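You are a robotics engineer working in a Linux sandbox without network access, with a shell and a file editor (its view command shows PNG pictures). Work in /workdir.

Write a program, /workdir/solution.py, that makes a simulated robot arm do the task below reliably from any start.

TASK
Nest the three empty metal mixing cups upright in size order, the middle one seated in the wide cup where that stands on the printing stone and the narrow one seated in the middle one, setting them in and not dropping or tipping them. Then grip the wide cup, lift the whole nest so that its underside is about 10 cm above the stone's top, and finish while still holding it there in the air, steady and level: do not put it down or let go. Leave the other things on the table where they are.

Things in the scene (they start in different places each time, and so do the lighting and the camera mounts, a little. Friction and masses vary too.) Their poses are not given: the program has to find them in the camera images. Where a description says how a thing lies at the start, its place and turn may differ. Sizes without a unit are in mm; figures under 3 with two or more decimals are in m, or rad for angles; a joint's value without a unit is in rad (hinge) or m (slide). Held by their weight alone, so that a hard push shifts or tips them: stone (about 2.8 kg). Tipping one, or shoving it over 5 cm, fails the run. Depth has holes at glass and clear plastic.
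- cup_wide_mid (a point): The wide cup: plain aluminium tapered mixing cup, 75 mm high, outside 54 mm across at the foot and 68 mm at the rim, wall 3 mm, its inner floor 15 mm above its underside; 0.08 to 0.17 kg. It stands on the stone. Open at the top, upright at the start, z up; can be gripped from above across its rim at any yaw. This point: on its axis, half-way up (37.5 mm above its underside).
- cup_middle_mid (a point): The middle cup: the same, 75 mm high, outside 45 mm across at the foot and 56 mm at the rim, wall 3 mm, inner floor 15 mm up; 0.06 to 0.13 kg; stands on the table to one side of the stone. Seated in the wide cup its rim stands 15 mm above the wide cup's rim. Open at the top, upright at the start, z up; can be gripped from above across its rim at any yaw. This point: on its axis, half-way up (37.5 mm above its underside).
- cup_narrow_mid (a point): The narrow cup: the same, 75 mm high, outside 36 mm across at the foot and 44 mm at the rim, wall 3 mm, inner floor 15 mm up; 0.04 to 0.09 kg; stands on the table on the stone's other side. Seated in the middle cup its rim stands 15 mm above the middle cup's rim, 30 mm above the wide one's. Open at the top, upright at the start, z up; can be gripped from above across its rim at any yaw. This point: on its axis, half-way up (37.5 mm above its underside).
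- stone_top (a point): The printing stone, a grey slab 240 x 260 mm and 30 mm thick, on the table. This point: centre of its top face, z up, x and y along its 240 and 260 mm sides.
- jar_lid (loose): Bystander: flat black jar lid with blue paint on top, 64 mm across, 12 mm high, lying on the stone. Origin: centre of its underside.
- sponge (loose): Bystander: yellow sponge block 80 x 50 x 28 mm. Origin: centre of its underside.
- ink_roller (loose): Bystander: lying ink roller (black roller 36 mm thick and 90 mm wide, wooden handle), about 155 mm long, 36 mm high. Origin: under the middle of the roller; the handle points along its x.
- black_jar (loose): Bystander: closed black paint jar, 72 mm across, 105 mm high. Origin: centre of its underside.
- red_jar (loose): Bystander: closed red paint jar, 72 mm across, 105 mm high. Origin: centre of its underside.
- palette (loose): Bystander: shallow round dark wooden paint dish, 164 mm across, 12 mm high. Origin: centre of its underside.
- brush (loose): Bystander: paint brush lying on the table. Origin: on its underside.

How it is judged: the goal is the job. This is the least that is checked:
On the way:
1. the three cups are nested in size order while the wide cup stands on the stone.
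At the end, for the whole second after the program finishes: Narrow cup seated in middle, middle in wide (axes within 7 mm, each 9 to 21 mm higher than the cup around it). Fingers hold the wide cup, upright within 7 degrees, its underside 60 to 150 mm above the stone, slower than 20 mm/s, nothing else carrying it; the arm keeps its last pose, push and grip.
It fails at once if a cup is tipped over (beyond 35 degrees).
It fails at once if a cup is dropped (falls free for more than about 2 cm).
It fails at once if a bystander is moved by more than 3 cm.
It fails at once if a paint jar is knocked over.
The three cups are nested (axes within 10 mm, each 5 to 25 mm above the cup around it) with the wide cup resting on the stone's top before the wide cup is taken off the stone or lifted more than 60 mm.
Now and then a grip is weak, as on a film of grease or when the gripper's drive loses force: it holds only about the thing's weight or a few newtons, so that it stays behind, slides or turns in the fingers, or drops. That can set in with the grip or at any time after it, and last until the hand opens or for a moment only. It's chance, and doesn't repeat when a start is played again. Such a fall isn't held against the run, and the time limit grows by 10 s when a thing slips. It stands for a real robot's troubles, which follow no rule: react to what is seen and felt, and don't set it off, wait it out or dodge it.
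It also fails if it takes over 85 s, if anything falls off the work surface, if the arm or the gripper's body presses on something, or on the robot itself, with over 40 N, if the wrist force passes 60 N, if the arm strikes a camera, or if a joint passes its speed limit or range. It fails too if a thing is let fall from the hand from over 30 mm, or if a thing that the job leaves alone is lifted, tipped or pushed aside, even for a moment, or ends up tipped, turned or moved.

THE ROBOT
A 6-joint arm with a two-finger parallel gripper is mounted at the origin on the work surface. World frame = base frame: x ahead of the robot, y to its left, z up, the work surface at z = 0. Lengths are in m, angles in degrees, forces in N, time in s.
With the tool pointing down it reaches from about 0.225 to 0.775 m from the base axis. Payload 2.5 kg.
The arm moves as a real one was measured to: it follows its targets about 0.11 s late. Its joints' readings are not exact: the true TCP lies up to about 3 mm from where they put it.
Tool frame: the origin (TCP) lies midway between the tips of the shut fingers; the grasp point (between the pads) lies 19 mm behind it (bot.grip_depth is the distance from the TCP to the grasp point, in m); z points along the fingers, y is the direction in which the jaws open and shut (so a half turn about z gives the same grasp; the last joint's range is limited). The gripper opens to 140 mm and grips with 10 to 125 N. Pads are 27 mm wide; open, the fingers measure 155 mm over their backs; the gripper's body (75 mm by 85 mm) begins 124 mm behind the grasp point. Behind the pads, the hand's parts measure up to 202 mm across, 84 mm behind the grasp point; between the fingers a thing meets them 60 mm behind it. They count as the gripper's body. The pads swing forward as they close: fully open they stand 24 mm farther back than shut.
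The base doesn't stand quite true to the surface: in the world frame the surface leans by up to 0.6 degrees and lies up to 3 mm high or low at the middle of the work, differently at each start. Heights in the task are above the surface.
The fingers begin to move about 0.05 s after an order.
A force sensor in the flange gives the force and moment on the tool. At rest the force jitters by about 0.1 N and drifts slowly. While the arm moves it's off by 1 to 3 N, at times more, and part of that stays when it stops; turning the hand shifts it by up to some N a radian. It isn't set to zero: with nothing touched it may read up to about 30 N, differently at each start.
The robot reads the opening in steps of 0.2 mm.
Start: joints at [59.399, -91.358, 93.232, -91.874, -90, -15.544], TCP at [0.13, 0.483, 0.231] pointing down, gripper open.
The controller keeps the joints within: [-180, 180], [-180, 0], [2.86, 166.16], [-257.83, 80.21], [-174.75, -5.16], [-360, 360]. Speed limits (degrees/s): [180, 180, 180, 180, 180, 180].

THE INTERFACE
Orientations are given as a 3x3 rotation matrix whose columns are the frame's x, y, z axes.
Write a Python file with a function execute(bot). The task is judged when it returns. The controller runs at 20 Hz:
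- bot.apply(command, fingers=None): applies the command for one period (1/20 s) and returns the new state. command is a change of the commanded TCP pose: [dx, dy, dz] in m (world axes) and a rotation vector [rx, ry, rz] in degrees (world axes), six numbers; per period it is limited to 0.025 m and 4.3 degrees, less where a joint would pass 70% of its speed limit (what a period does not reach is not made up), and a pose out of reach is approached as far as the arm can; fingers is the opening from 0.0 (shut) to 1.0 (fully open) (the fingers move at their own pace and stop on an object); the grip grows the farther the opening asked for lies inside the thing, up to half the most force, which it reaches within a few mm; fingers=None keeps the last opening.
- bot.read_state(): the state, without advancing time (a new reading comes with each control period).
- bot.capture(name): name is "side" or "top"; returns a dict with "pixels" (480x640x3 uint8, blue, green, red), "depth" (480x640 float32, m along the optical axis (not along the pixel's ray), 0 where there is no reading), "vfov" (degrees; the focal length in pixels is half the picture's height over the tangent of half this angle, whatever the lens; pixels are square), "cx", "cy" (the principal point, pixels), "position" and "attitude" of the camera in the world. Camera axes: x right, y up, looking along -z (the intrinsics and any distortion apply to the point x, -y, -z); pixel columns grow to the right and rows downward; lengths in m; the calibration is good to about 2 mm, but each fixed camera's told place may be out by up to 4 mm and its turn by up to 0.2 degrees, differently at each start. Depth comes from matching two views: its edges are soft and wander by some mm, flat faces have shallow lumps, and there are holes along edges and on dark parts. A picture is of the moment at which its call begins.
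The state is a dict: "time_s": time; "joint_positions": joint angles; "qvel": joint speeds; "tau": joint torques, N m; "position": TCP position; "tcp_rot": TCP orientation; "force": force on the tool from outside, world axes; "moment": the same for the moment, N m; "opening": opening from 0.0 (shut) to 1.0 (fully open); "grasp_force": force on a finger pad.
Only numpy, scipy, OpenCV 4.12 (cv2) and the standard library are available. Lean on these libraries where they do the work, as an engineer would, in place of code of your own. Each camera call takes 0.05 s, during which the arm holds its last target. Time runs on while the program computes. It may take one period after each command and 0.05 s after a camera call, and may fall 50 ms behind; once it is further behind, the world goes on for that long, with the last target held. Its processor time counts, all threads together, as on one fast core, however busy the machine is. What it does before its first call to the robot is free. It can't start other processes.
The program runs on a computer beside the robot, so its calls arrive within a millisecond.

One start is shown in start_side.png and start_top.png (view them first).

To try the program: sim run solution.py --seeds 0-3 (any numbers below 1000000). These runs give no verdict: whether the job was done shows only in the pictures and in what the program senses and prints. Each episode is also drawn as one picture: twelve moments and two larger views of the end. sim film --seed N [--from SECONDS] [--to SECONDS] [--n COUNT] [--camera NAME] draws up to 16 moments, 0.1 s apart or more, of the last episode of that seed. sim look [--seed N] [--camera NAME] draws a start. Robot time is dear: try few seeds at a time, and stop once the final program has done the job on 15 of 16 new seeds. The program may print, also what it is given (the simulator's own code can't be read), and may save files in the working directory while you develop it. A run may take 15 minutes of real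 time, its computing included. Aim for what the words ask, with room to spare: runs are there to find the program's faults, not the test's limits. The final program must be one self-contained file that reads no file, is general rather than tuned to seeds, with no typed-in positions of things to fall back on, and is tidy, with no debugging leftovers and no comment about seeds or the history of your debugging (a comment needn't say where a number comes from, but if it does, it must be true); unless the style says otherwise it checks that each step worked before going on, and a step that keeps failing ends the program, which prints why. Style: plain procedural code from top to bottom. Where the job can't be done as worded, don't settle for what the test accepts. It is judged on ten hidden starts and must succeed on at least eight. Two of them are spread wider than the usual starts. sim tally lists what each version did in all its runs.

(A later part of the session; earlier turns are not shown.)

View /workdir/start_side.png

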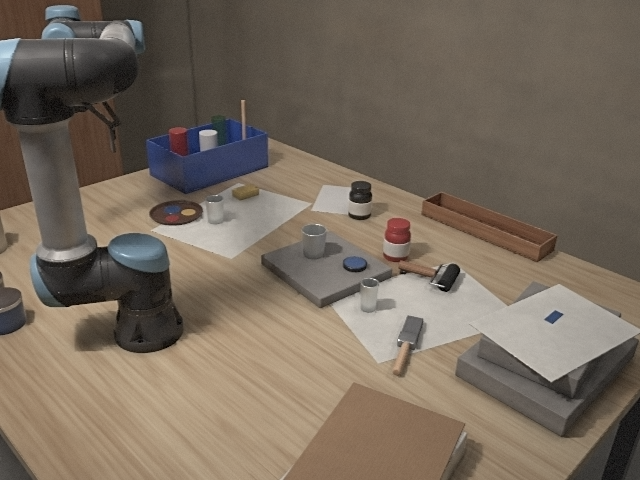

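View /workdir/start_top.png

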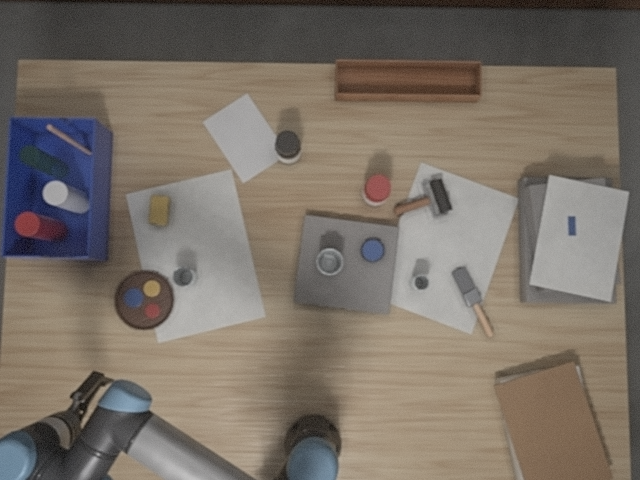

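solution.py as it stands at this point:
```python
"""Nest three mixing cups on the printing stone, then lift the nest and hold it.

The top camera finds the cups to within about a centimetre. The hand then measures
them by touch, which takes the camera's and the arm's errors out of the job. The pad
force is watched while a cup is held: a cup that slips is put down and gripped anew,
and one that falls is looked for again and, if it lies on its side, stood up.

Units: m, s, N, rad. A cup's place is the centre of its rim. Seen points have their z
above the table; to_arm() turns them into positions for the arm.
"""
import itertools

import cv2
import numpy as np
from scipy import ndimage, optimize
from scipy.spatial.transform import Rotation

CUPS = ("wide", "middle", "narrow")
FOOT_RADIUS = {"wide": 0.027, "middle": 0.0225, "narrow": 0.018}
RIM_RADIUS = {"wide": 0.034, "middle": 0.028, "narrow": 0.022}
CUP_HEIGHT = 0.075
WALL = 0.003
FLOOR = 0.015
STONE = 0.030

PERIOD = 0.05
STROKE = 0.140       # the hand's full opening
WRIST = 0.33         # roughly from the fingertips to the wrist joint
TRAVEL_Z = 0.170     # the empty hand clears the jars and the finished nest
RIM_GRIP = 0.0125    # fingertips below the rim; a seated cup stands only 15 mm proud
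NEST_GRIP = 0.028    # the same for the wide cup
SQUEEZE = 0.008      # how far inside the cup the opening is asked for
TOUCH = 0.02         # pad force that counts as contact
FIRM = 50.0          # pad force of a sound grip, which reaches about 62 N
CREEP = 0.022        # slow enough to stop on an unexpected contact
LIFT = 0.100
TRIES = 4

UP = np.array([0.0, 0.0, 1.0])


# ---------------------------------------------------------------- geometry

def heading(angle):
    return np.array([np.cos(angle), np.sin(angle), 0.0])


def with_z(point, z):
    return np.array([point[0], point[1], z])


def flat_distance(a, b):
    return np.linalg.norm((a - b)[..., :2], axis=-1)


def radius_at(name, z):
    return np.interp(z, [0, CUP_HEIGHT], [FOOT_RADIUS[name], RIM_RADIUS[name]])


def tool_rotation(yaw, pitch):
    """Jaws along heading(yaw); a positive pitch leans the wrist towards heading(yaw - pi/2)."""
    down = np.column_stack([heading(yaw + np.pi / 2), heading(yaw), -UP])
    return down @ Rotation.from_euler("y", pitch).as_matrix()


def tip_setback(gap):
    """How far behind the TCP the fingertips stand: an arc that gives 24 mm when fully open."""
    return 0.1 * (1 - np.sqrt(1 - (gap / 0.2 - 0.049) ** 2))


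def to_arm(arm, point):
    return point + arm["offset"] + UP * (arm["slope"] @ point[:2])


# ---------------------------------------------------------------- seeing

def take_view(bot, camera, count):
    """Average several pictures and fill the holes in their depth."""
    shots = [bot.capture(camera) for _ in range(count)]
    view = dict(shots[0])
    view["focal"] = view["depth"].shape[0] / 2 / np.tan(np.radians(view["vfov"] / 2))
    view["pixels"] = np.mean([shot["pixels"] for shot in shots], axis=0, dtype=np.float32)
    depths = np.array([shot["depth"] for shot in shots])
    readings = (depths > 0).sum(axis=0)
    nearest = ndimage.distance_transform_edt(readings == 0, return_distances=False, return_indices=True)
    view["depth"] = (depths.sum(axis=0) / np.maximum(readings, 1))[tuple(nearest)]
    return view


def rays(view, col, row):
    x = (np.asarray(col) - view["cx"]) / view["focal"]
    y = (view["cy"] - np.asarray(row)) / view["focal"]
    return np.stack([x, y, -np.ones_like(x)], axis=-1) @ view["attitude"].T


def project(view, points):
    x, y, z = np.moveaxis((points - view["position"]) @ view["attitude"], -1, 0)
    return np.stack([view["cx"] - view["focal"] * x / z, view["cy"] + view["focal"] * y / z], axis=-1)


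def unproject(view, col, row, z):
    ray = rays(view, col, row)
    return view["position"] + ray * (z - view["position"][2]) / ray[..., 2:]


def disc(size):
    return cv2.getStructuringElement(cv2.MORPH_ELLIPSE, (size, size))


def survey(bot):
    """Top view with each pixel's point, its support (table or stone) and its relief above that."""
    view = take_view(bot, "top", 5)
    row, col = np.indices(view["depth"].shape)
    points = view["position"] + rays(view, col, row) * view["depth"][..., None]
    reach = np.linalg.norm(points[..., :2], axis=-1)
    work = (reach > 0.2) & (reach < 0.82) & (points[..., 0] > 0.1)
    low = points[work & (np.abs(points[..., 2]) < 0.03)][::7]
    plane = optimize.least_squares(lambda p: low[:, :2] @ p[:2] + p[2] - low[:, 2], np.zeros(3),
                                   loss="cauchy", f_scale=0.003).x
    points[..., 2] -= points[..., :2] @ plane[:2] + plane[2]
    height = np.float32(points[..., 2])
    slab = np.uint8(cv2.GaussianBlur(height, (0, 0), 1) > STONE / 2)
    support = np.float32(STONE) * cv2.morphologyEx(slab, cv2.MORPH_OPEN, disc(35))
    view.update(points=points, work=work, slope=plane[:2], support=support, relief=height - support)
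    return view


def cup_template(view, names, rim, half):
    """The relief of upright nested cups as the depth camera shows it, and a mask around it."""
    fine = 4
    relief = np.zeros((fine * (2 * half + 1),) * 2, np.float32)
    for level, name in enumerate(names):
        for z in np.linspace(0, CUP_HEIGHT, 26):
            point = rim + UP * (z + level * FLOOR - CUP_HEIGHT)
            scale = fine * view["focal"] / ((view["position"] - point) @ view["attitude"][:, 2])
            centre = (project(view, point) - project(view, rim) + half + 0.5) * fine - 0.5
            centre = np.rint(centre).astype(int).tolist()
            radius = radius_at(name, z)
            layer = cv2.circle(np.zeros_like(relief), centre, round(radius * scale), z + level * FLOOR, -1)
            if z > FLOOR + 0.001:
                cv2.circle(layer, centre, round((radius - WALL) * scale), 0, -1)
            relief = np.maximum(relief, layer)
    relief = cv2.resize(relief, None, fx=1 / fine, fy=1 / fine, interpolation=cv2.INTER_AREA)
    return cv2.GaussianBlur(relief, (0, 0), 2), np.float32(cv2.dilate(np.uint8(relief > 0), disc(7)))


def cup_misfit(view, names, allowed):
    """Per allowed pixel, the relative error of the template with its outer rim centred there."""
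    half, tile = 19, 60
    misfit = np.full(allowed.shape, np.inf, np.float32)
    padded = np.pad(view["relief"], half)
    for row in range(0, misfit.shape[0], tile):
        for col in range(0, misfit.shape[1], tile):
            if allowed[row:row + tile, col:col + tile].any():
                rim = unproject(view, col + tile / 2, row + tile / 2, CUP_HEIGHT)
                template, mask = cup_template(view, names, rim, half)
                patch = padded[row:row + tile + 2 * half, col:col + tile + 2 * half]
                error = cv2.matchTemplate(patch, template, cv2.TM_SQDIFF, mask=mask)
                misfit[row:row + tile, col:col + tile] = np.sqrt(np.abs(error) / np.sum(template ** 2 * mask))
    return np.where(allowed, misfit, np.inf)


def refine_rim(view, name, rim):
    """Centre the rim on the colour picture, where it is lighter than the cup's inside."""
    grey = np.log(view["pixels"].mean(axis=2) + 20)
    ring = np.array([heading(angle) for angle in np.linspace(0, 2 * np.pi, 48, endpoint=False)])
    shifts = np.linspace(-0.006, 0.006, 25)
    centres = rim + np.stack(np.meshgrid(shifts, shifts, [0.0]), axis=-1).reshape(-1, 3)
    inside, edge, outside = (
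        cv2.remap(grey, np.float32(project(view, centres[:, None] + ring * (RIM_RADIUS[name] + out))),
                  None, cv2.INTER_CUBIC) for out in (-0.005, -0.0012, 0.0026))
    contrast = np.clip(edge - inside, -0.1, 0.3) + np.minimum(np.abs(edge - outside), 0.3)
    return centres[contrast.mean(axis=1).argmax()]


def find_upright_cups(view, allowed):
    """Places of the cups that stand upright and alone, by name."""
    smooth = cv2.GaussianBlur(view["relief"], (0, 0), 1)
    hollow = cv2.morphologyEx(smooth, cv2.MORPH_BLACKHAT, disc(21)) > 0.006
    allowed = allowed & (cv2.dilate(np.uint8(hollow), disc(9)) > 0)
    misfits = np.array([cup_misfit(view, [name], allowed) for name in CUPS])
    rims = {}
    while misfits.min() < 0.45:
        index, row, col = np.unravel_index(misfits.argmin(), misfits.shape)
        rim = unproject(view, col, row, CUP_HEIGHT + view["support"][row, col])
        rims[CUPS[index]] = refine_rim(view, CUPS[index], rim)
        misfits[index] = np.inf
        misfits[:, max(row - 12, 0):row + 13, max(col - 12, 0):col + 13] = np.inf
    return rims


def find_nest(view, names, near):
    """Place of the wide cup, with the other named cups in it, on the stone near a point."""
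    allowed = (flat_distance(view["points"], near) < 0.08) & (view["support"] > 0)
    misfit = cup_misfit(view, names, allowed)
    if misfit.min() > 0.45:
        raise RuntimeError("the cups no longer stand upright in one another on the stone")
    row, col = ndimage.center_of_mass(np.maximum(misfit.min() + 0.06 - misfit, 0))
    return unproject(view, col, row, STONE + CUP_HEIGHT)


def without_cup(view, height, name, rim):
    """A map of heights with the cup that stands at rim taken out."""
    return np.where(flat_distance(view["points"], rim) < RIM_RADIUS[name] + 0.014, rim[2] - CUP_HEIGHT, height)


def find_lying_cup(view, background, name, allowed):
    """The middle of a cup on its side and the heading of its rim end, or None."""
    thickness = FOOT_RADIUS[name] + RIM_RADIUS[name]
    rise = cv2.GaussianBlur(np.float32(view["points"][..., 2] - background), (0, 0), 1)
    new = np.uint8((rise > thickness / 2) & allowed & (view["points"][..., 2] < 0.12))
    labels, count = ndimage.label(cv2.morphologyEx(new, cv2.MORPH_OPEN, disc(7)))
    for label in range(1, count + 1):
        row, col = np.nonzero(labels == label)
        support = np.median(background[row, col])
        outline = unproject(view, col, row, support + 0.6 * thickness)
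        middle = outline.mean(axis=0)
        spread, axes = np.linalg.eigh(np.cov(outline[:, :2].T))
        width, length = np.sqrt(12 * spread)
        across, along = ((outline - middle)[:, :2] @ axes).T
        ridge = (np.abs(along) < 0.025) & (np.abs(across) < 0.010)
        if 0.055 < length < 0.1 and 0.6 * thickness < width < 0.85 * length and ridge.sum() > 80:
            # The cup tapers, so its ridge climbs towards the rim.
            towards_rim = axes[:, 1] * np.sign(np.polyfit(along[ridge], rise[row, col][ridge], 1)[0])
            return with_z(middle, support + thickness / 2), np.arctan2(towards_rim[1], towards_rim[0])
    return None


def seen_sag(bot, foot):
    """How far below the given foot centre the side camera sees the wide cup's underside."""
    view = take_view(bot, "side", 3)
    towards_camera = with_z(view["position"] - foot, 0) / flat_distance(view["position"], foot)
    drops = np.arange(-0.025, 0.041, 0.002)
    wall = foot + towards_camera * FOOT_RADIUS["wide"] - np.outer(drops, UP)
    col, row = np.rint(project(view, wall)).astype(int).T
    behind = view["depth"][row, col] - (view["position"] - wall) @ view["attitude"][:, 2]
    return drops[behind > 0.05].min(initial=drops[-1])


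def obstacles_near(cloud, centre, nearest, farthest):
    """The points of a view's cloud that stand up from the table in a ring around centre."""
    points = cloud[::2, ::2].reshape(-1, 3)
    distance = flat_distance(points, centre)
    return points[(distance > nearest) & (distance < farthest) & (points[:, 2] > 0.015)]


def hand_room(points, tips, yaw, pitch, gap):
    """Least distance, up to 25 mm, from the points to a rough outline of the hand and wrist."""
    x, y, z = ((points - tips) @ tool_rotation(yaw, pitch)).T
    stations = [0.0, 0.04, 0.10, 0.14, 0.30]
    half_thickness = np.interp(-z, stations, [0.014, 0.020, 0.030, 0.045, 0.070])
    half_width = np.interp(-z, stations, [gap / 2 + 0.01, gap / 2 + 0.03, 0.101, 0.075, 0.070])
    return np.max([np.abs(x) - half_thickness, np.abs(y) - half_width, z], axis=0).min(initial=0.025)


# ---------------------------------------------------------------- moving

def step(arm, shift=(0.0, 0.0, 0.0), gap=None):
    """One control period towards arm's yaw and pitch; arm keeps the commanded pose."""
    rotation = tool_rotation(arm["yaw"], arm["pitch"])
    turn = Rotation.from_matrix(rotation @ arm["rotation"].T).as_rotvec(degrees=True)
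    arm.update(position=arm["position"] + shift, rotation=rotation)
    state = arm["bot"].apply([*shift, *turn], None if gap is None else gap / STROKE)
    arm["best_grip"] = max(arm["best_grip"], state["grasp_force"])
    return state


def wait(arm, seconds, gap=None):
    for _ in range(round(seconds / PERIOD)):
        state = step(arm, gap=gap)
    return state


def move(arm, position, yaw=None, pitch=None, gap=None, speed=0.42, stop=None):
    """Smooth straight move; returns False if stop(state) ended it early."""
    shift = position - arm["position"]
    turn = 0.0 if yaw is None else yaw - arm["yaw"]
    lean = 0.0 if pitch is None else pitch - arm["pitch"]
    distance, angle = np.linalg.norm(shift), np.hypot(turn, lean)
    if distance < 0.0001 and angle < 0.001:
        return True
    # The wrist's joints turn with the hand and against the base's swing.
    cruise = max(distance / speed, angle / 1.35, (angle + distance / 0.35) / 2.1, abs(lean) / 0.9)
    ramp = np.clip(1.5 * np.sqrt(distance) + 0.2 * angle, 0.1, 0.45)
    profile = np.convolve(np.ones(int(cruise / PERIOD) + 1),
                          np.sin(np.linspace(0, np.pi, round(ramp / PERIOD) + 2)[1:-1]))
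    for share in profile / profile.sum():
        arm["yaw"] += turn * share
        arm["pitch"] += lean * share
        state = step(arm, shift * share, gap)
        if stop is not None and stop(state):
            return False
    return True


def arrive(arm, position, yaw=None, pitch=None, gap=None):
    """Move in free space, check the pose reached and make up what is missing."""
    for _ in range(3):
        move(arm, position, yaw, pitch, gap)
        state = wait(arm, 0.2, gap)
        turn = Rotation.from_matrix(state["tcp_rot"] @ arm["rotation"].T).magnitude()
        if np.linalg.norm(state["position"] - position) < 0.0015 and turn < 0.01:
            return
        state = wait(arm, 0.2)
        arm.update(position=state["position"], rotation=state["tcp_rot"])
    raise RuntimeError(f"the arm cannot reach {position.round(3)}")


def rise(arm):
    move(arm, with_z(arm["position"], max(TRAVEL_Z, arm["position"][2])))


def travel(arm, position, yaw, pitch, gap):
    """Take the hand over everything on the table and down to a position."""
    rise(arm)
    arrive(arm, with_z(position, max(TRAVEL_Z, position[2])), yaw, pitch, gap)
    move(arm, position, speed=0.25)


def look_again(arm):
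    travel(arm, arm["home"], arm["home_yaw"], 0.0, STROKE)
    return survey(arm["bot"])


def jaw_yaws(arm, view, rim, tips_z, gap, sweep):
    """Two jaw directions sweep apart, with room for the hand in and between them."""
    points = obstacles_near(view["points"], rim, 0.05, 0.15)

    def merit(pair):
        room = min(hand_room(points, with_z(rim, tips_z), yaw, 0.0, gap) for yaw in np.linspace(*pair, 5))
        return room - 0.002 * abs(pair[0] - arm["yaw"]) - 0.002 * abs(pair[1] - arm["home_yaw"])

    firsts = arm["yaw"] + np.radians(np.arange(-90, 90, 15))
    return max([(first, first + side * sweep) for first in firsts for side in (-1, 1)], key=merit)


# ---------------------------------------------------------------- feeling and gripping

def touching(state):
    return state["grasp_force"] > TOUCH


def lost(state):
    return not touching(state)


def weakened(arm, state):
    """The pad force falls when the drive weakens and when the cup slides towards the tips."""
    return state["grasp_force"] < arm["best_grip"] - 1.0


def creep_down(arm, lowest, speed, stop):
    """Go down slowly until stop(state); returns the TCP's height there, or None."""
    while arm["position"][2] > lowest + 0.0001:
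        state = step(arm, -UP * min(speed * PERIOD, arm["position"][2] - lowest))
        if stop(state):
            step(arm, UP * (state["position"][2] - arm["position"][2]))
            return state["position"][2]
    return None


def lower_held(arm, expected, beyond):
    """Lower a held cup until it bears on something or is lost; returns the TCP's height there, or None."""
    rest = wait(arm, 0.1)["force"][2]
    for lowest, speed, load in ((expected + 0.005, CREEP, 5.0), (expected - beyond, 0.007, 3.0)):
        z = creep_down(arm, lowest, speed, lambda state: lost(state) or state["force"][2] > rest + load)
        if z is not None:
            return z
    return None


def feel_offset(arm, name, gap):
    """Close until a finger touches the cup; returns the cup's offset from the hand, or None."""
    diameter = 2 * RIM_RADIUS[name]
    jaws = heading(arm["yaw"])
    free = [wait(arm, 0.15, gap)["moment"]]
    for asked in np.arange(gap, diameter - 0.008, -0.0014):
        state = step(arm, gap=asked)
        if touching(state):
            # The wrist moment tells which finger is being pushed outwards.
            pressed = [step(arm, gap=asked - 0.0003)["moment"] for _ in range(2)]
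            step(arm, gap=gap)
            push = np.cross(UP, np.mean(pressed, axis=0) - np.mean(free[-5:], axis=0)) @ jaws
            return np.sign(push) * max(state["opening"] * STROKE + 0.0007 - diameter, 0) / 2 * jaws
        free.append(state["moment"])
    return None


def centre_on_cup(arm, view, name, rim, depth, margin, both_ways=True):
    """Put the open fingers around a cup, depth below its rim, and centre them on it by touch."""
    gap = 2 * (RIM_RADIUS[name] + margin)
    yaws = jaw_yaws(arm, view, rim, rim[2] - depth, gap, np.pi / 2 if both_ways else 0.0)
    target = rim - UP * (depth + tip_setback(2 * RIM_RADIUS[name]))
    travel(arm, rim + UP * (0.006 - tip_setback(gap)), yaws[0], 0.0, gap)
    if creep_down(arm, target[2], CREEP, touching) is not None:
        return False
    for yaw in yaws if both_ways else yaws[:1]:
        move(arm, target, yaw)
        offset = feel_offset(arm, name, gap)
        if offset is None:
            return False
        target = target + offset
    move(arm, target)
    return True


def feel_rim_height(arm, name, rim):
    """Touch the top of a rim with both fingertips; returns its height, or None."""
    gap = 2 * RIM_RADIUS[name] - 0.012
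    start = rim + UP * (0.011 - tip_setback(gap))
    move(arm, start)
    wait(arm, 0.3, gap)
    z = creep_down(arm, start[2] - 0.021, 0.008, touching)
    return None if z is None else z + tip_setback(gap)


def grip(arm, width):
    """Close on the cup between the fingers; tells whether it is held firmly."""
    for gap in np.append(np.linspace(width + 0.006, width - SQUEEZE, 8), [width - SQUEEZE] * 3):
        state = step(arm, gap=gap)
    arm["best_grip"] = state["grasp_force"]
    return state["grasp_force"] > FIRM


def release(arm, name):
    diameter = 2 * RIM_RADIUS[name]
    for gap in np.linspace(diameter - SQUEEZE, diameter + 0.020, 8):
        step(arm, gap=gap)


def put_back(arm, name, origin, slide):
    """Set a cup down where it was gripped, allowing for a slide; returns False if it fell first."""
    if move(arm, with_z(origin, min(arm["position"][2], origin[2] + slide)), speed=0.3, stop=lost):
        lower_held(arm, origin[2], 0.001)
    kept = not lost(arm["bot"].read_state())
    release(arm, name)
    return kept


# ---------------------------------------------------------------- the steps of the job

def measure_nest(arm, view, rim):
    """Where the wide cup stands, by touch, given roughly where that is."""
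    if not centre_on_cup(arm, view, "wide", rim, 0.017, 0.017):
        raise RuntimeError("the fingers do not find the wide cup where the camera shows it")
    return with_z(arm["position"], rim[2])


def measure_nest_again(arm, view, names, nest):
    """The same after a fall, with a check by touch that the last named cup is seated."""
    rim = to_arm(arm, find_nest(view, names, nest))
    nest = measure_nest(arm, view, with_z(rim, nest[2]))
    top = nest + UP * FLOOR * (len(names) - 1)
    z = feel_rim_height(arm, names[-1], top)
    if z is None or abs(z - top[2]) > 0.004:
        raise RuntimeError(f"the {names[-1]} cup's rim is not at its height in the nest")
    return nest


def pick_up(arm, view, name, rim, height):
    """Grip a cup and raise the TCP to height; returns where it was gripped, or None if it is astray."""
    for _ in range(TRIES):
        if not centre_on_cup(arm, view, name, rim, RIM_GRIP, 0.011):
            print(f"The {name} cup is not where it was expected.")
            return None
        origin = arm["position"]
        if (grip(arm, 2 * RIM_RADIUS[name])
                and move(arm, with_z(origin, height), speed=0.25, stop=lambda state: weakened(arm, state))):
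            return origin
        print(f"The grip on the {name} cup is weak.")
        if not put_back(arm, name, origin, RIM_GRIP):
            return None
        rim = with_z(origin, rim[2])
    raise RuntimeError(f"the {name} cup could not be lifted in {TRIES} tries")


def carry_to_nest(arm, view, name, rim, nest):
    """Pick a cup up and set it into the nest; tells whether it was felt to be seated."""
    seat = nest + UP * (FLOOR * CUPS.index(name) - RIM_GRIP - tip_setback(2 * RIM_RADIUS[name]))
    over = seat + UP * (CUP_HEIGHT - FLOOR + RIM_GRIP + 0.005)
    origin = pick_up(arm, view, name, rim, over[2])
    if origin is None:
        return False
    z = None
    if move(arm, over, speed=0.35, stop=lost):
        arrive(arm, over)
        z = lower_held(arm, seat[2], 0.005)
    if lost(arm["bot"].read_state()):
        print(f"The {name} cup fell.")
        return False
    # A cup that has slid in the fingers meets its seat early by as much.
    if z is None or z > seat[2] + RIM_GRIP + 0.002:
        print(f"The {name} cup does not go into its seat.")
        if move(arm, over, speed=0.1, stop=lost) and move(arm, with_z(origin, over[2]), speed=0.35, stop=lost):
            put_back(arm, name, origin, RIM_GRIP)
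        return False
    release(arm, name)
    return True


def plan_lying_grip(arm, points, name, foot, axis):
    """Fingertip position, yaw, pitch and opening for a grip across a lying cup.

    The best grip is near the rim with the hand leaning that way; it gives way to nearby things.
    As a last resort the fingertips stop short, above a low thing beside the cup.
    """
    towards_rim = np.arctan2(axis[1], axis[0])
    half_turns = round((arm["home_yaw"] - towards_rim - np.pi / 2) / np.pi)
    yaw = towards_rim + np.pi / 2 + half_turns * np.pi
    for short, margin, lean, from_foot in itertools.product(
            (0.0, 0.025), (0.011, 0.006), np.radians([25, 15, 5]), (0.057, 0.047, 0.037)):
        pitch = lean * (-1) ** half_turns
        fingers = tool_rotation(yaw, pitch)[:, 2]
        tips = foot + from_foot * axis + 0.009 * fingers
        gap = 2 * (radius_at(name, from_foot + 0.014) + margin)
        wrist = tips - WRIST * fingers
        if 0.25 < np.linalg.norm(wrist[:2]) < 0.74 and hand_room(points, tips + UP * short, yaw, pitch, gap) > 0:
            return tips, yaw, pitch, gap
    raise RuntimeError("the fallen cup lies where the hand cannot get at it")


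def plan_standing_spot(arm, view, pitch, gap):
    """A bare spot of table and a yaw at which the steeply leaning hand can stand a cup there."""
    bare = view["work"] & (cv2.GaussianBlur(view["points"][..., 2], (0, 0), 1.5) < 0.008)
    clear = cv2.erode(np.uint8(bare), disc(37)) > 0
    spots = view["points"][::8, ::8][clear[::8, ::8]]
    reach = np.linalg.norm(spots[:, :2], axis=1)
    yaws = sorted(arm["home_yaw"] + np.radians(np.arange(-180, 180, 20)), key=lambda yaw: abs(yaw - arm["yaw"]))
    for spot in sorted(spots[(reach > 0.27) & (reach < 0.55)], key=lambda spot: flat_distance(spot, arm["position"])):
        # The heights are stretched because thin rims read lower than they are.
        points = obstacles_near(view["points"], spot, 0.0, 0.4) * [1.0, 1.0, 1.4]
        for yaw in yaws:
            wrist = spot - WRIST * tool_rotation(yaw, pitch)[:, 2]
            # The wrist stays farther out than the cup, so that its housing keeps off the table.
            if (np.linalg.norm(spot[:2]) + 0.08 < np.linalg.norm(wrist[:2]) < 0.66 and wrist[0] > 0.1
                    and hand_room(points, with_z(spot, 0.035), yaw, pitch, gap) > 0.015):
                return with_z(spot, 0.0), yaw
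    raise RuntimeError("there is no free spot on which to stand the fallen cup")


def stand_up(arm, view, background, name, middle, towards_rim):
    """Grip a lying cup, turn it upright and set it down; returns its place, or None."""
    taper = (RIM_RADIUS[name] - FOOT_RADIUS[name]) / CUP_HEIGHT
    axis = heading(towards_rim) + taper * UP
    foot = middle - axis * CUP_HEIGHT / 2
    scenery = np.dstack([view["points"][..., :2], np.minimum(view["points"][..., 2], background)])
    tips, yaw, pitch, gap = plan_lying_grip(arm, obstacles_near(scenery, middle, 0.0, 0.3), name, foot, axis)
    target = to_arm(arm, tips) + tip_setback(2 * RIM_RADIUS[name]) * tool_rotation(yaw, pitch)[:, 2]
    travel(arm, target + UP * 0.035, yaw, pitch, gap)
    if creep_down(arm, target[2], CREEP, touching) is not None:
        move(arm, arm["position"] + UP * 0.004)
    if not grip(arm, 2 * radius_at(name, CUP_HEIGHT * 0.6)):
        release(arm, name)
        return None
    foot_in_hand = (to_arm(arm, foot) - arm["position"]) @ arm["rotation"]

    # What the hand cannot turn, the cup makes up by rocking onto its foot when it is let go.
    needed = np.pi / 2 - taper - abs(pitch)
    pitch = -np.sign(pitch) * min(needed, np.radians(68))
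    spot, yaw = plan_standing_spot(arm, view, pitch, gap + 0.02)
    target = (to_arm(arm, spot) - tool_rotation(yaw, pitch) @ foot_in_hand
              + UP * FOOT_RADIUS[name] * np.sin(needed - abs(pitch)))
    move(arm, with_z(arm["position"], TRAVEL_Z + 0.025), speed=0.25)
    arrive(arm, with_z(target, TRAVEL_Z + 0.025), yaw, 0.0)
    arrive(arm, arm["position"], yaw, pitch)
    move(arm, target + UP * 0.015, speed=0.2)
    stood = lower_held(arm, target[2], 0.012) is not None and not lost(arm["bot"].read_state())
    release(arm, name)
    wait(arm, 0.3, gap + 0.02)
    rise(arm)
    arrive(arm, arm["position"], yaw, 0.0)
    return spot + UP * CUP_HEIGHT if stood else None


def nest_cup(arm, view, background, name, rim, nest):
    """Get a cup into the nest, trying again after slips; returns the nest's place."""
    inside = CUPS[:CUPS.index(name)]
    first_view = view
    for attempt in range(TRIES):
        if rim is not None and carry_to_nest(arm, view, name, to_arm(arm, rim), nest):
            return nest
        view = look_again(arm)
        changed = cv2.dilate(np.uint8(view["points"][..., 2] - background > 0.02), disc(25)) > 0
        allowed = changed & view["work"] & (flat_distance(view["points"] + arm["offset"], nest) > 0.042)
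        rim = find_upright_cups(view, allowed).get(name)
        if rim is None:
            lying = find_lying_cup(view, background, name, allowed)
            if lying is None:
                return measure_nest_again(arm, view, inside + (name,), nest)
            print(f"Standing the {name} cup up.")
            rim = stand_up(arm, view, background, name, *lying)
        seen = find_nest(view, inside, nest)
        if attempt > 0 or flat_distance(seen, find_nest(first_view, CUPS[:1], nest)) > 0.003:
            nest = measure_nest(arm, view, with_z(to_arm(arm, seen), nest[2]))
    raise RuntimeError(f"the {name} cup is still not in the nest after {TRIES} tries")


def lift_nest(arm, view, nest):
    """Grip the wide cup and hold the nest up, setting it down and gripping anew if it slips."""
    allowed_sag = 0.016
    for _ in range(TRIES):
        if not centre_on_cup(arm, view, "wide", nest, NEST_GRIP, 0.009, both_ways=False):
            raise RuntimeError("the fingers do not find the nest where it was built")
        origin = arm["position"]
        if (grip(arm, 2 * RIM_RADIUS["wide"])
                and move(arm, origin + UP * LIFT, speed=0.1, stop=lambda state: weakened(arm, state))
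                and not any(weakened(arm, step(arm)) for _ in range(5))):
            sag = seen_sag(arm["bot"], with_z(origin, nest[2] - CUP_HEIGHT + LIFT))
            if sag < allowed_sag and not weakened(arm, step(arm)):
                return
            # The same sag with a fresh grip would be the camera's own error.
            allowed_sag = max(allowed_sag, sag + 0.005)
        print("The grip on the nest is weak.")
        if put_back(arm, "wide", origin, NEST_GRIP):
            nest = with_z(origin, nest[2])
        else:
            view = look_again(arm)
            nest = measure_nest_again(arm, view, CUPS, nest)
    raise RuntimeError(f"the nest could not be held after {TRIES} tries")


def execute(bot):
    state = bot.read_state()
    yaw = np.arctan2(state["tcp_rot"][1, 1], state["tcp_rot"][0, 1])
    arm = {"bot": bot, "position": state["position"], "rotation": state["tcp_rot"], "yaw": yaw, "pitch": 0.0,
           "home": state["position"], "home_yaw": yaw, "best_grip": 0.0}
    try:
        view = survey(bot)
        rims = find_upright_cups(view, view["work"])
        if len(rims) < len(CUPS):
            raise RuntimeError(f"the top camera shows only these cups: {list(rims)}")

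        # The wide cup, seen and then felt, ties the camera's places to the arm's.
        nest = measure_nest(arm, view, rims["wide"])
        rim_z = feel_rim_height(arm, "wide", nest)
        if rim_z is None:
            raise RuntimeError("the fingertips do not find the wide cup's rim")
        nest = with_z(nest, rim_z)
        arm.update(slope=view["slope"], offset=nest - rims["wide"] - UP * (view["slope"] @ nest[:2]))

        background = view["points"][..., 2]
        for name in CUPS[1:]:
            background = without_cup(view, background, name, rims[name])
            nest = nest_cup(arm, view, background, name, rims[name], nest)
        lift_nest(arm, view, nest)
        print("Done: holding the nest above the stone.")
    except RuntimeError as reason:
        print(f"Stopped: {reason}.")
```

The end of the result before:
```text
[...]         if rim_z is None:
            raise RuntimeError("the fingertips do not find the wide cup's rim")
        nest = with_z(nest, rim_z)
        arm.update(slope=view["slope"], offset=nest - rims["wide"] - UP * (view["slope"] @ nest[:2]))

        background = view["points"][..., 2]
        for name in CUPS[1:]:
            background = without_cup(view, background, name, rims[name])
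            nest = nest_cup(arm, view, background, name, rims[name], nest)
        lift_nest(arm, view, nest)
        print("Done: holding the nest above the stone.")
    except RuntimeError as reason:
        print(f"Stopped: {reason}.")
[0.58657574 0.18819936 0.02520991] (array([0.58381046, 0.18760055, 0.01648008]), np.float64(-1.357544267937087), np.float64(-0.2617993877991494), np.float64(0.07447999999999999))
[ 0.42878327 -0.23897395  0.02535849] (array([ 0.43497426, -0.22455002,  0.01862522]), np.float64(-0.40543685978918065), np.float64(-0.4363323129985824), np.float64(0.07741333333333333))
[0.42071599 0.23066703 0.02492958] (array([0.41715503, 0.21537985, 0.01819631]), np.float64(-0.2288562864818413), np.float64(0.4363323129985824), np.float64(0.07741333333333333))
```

```bash
cd /workdir; sed -i 's/    rise = cv2.GaussianBlur/    added = cv2.GaussianBlur/; s/np.uint8((rise > thickness/np.uint8((added > thickness/; s/rise\[row, col\]/added[row, col]/' solution.py; grep -n "added\|rise" solution.py; sim run solution.py --seeds 100-107
```

```text
151:    padded = np.pad(view["relief"], half)
157:                patch = padded[row:row + tile + 2 * half, col:col + tile + 2 * half]
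210:    added = cv2.GaussianBlur(np.float32(view["points"][..., 2] - background), (0, 0), 1)
211:    new = np.uint8((added > thickness / 2) & allowed & (view["points"][..., 2] < 0.12))
224:            towards_rim = axes[:, 1] * np.sign(np.polyfit(along[ridge], added[row, col][ridge], 1)[0])
309:def rise(arm):
315:    rise(arm)
570:    rise(arm)
seed 100: ran (49.23 s, 0.33 s of it while the program computed)
  peaks (forces smoothed over 0.04 s; joint_speed as a share of its limit): {'wrist_N': 11.12, 'joint_speed': 0.51}
  printed:
    Done: holding the nest above the stone.
seed 101: ran (48.88 s, 0.28 s of it while the program computed)
  peaks (forces smoothed over 0.04 s; joint_speed as a share of its limit): {'wrist_N': 10.14, 'joint_speed': 0.57}
  printed:
    Done: holding the nest above the stone.
seed 102: ran (58.9 s, 0.35 s of it while the program computed)
  peaks (forces smoothed over 0.04 s; joint_speed as a share of its limit): {'wrist_N': 8.15, 'joint_speed': 0.54}
  printed:
    The grip on the narrow cup is weak.
    Done: holding the nest above the stone.
seed 103: ran (49.24 s, 0.34 s of it while the program computed)
  peaks (forces smoothed over 0.04 s; joint_speed as a share of its limit): {'wrist_N': 13.85, 'joint_speed': 0.53}
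  printed:
    Done: holding the nest above the stone.
seed 104: ran (47.68 s, 0.28 s of it while the program computed)
  peaks (forces smoothed over 0.04 s; joint_speed as a share of its limit): {'wrist_N': 13.69, 'joint_speed': 0.41}
  printed:
    Done: holding the nest above the stone.
seed 105: ran (46.93 s, 0.33 s of it while the program computed)
  peaks (forces smoothed over 0.04 s; joint_speed as a share of its limit): {'wrist_N': 9.93, 'joint_speed': 0.42}
  printed:
    Done: holding the nest above the stone.
seed 106: ran (47.64 s, 0.29 s of it while the program computed)
  peaks (forces smoothed over 0.04 s; joint_speed as a share of its limit): {'wrist_N': 11.72, 'joint_speed': 0.41}
  printed:
    Done: holding the nest above the stone.
seed 107: ran (56.87 s, 0.27 s of it while the program computed)
  peaks (forces smoothed over 0.04 s; joint_speed as a share of its limit): {'wrist_N': 14.04, 'joint_speed': 0.54}
  printed:
    The grip on the nest is weak.
    Done: holding the nest above the stone.
seed 100 drawn, picture: /workdir/pics/film_43_100.png
seed 101 drawn, picture: /workdir/pics/film_43_101.png
seed 102 drawn, picture: /workdir/pics/film_43_102.png
seed 103 drawn, picture: /workdir/pics/film_43_103.png
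seed 104 drawn, picture: /workdir/pics/film_43_104.png
seed 105 drawn, picture: /workdir/pics/film_43_105.png
seed 106 drawn, picture: /workdir/pics/film_43_106.png
seed 107 drawn, picture: /workdir/pics/film_43_107.png
8 run
```

```bash
cd /workdir; sim run solution.py --seeds 108-115; cat > mont.py <<'E'
import cv2,glob,numpy as np
for part,rng in (('a',range(100,108)),('b',range(108,116))):
    t=[]
    for s in rng:
        im=cv2.imread(sorted(glob.glob('pics/film_*_%d.png'%s))[-1])
        a=cv2.resize(im[40:185,45:260],(430,290),interpolation=cv2.INTER_CUBIC); b=im[675+80:675+370,600+90:600+520].copy()
        cv2.putText(b,str(s),(380,20),0,.6,(0,255,255),2); t.append(np.hstack([a,b]))
    cv2.imwrite('m%s.png'%part,np.vstack([np.hstack(t[i:i+2]) for i in range(0,8,2)]))
E
python3 mont.py
```

View /workdir/ma.png

View /workdir/mb.png

```text
seed 108: ran (48.38 s, 0.18 s of it while the program computed)
  peaks (forces smoothed over 0.04 s; joint_speed as a share of its limit): {'wrist_N': 9.35, 'joint_speed': 0.52}
  printed:
    Done: holding the nest above the stone.
seed 109: ran (47.43 s, 0.33 s of it while the program computed)
  peaks (forces smoothed over 0.04 s; joint_speed as a share of its limit): {'wrist_N': 12.05, 'joint_speed': 0.41}
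  printed:
    Done: holding the nest above the stone.
seed 110: ran (54.0 s, 0.35 s of it while the program computed)
  peaks (forces smoothed over 0.04 s; joint_speed as a share of its limit): {'wrist_N': 16.02, 'joint_speed': 0.54}
  printed:
    The grip on the nest is weak.
    Done: holding the nest above the stone.
seed 111: ran (47.75 s, 0.35 s of it while the program computed)
  peaks (forces smoothed over 0.04 s; joint_speed as a share of its limit): {'wrist_N': 12.53, 'joint_speed': 0.41}
  printed:
    Done: holding the nest above the stone.
seed 112: ran (48.94 s, 0.29 s of it while the program computed)
  peaks (forces smoothed over 0.04 s; joint_speed as a share of its limit): {'wrist_N': 12.31, 'joint_speed': 0.52}
  printed:
    Done: holding the nest above the stone.
seed 113: ran (47.77 s, 0.32 s of it while the program computed)
  peaks (forces smoothed over 0.04 s; joint_speed as a share of its limit): {'wrist_N': 10.86, 'joint_speed': 0.57}
  printed:
    Done: holding the nest above the stone.
seed 114: ran (49.18 s, 0.33 s of it while the program computed)
  peaks (forces smoothed over 0.04 s; joint_speed as a share of its limit): {'wrist_N': 10.92, 'joint_speed': 0.56}
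  printed:
    Done: holding the nest above the stone.
seed 115: ran (48.81 s, 0.36 s of it while the program computed)
  peaks (forces smoothed over 0.04 s; joint_speed as a share of its limit): {'wrist_N': 13.64, 'joint_speed': 0.5}
  printed:
    Done: holding the nest above the stone.
seed 108 drawn, picture: /workdir/pics/film_51_108.png
seed 109 drawn, picture: /workdir/pics/film_51_109.png
seed 110 drawn, picture: /workdir/pics/film_51_110.png
seed 111 drawn, picture: /workdir/pics/film_51_111.png
seed 112 drawn, picture: /workdir/pics/film_51_112.png
seed 113 drawn, picture: /workdir/pics/film_51_113.png
seed 114 drawn, picture: /workdir/pics/film_51_114.png
seed 115 drawn, picture: /workdir/pics/film_51_115.png
8 run
```

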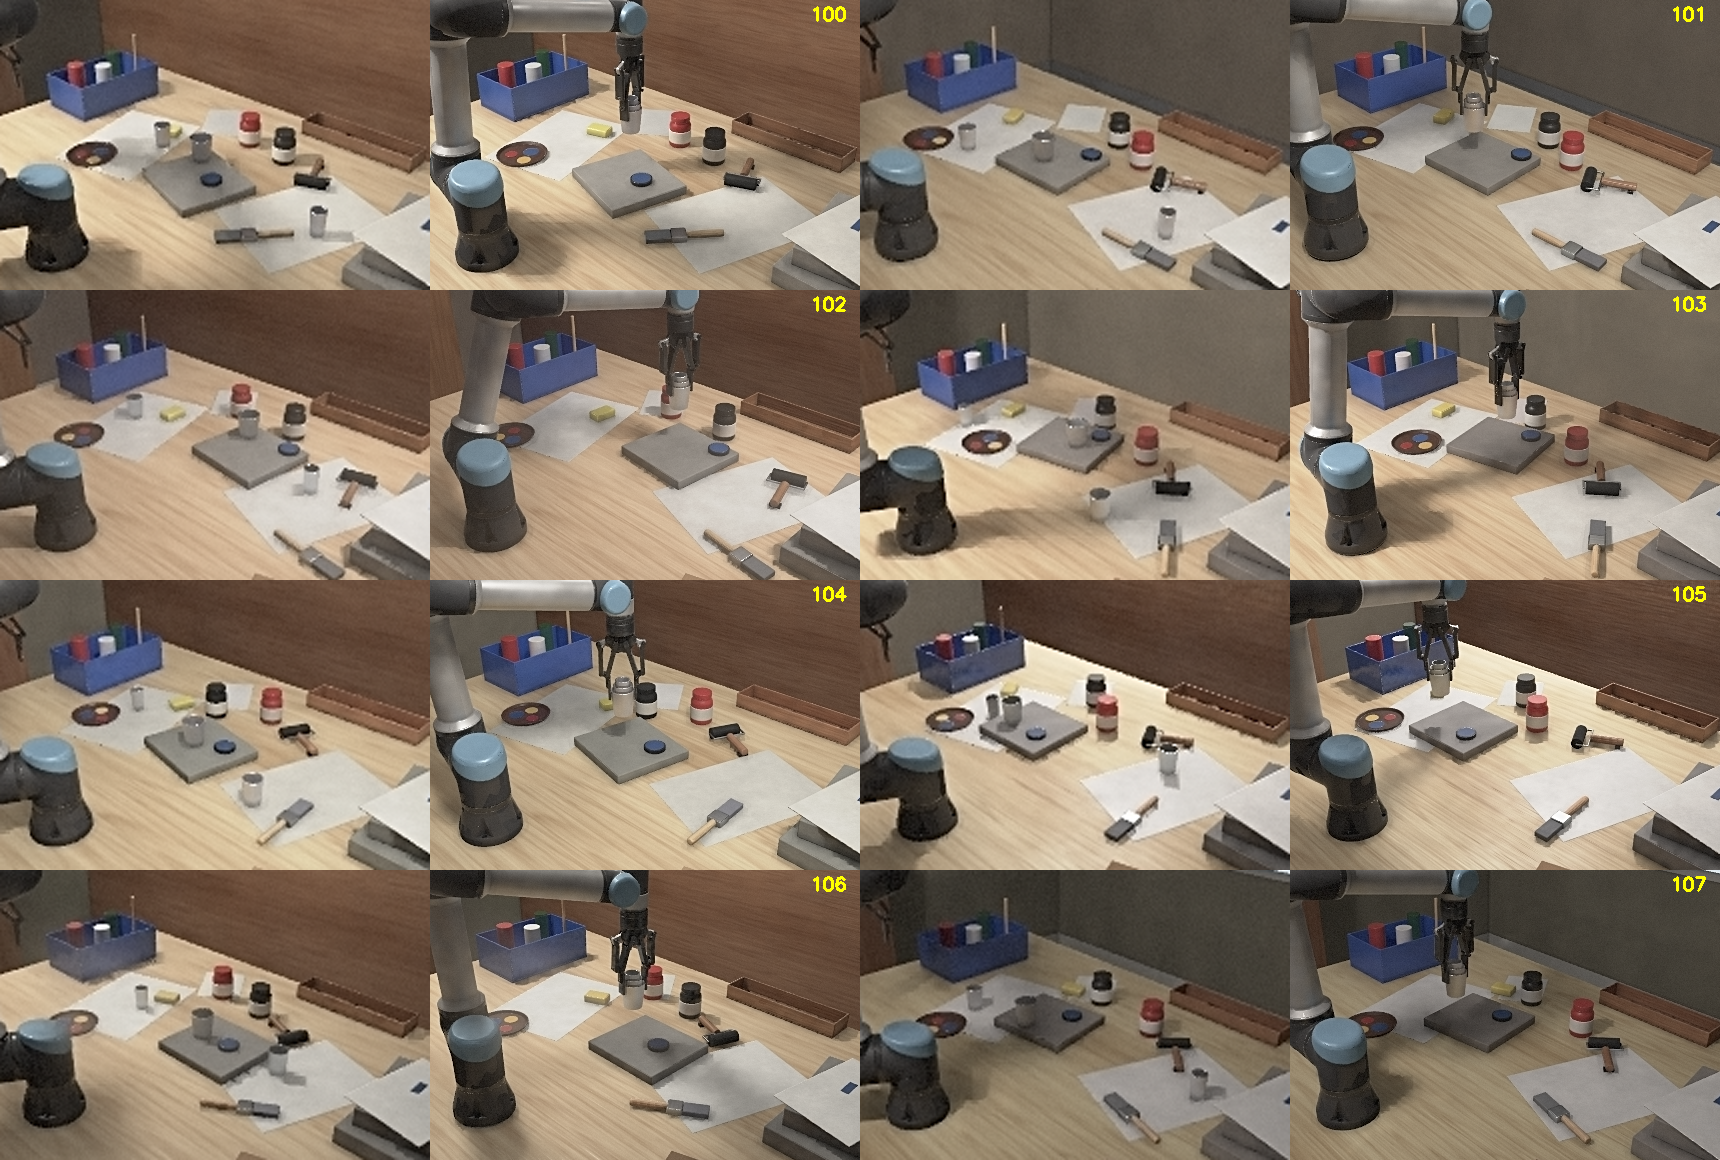

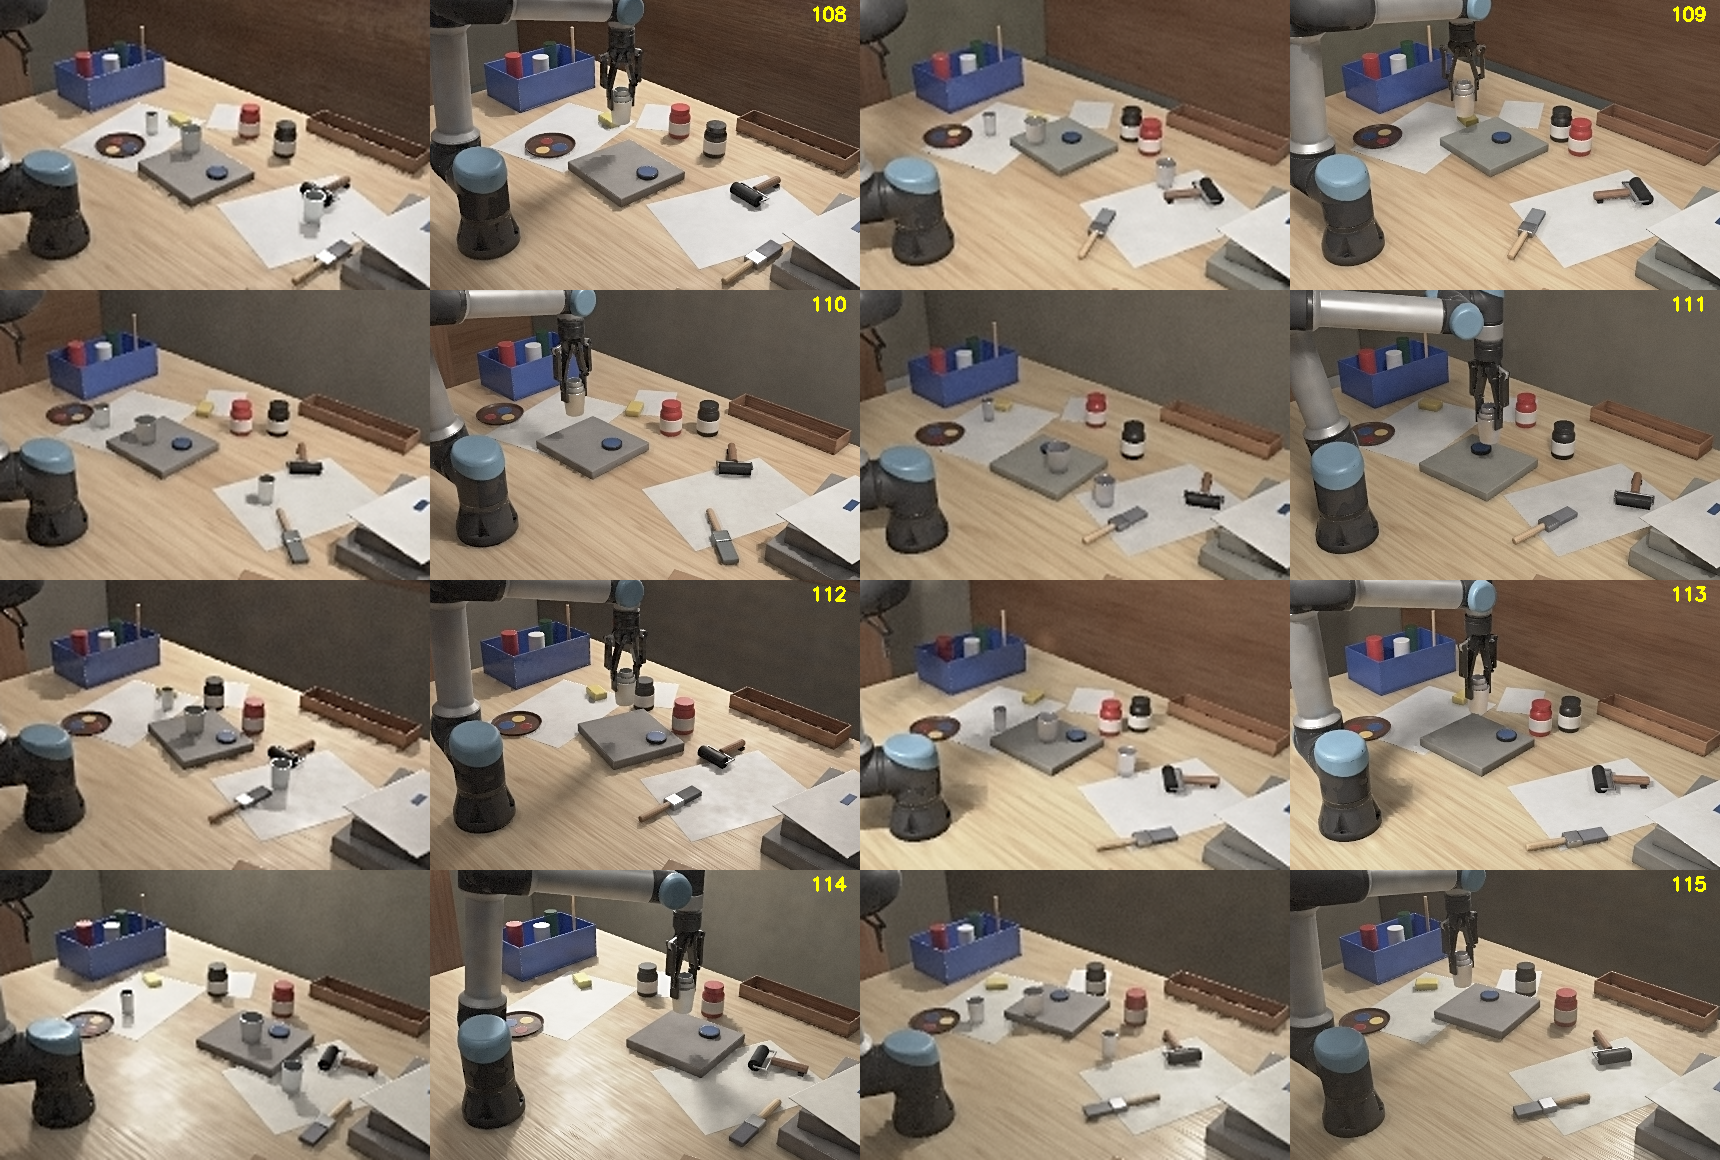

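```bash
cd /workdir; sim film --seed 107 --from 43.5 --to 51 --n 16; python3 - <<'E'
import pickle
from solution import *
class Fake:
    def __init__(s,c): s.c=list(c)
    def capture(s,n): return s.c.pop(0)[2]
log,caps=pickle.load(open('data/r_4045146.pkl','rb'))
a=survey(Fake(caps[:5])); b=survey(Fake(caps[5:10])); rims=find_upright_cups(a,a['work'])
bg=without_cup(a,a['points'][...,2],'middle',rims['middle'])
print(find_lying_cup(b,bg,'middle',b['work']))
print(plan_standing_spot({'home_yaw':-.2628,'yaw':-1.5,'position':np.array([.61,.16,.02])},b,np.radians(68),.097))
E
sim tally
```

View /workdir/pics/part_0_107.png

```text
picture: /workdir/pics/part_1_107.png
(array([0.59536913, 0.15857278, 0.02410877]), np.float64(0.07082230842294468))
(array([0.48558491, 0.22837324, 0.        ]), np.float64(-2.706260952792061))
version 1, probe.py: 4 runs, on seeds 0-3; peak wrist force 0 N, highest fall 0 mm, largest shift of a thing to be left alone 0 mm
version 2, exp1.py: 1 runs, on seeds 0; peak wrist force 30 N, highest fall 0 mm, largest shift of a thing to be left alone 0 mm
version 3, dev.py: 4 runs, on seeds 0-3; peak wrist force 12 N, highest fall 0 mm, largest shift of a thing to be left alone 0 mm
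version 4, exp2.py: 2 runs, on seeds 0-1; peak wrist force 8 N, highest fall 105 mm, largest shift of a thing to be left alone 1 mm
version 5, dev.py: 6 runs, on seeds 4-9; peak wrist force 40 N, highest fall 0 mm, largest shift of a thing to be left alone 0 mm
version 6, devi.py: 4 runs, on seeds 4-7; peak wrist force 24 N, highest fall 80 mm, largest shift of a thing to be left alone 2 mm
version 7, devi.py: 5 runs, on seeds 0-4; peak wrist force 14 N, highest fall 90 mm, largest shift of a thing to be left alone 14 mm
version 8, dev.py: 6 runs, on seeds 10-15; peak wrist force 15 N, highest fall 0 mm, largest shift of a thing to be left alone 0 mm
version 9, devi.py: 3 runs, on seeds 1,3-4; peak wrist force 14 N, highest fall 102 mm, largest shift of a thing to be left alone 5 mm
version 10, solution.py as it stands: 16 runs, on seeds 100-115; peak wrist force 16 N, highest fall 2 mm, largest shift of a thing to be left alone 0 mm
```

```text
The path /workdir/pics/part_0_107.png does not exist. Please provide a valid path.
```

View /workdir/pics/part_1_107.png

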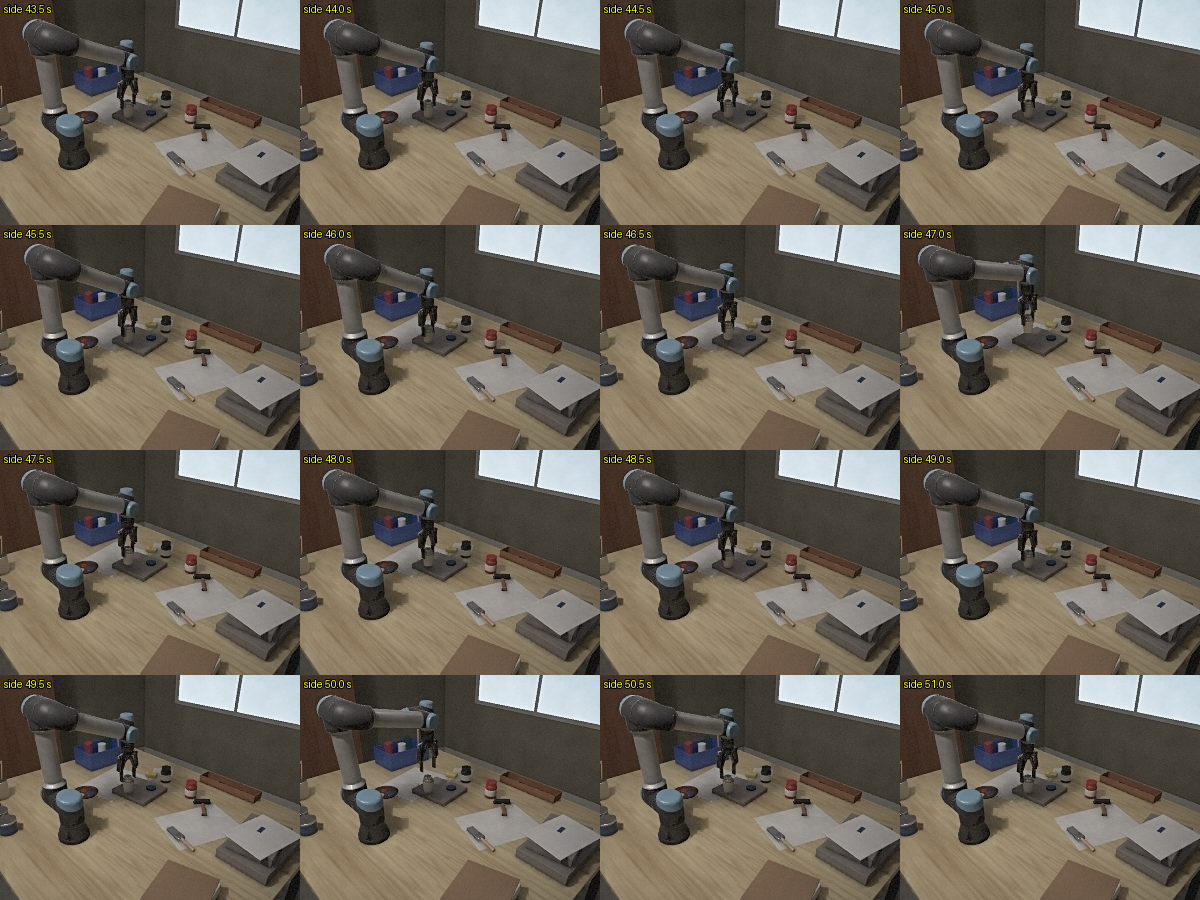

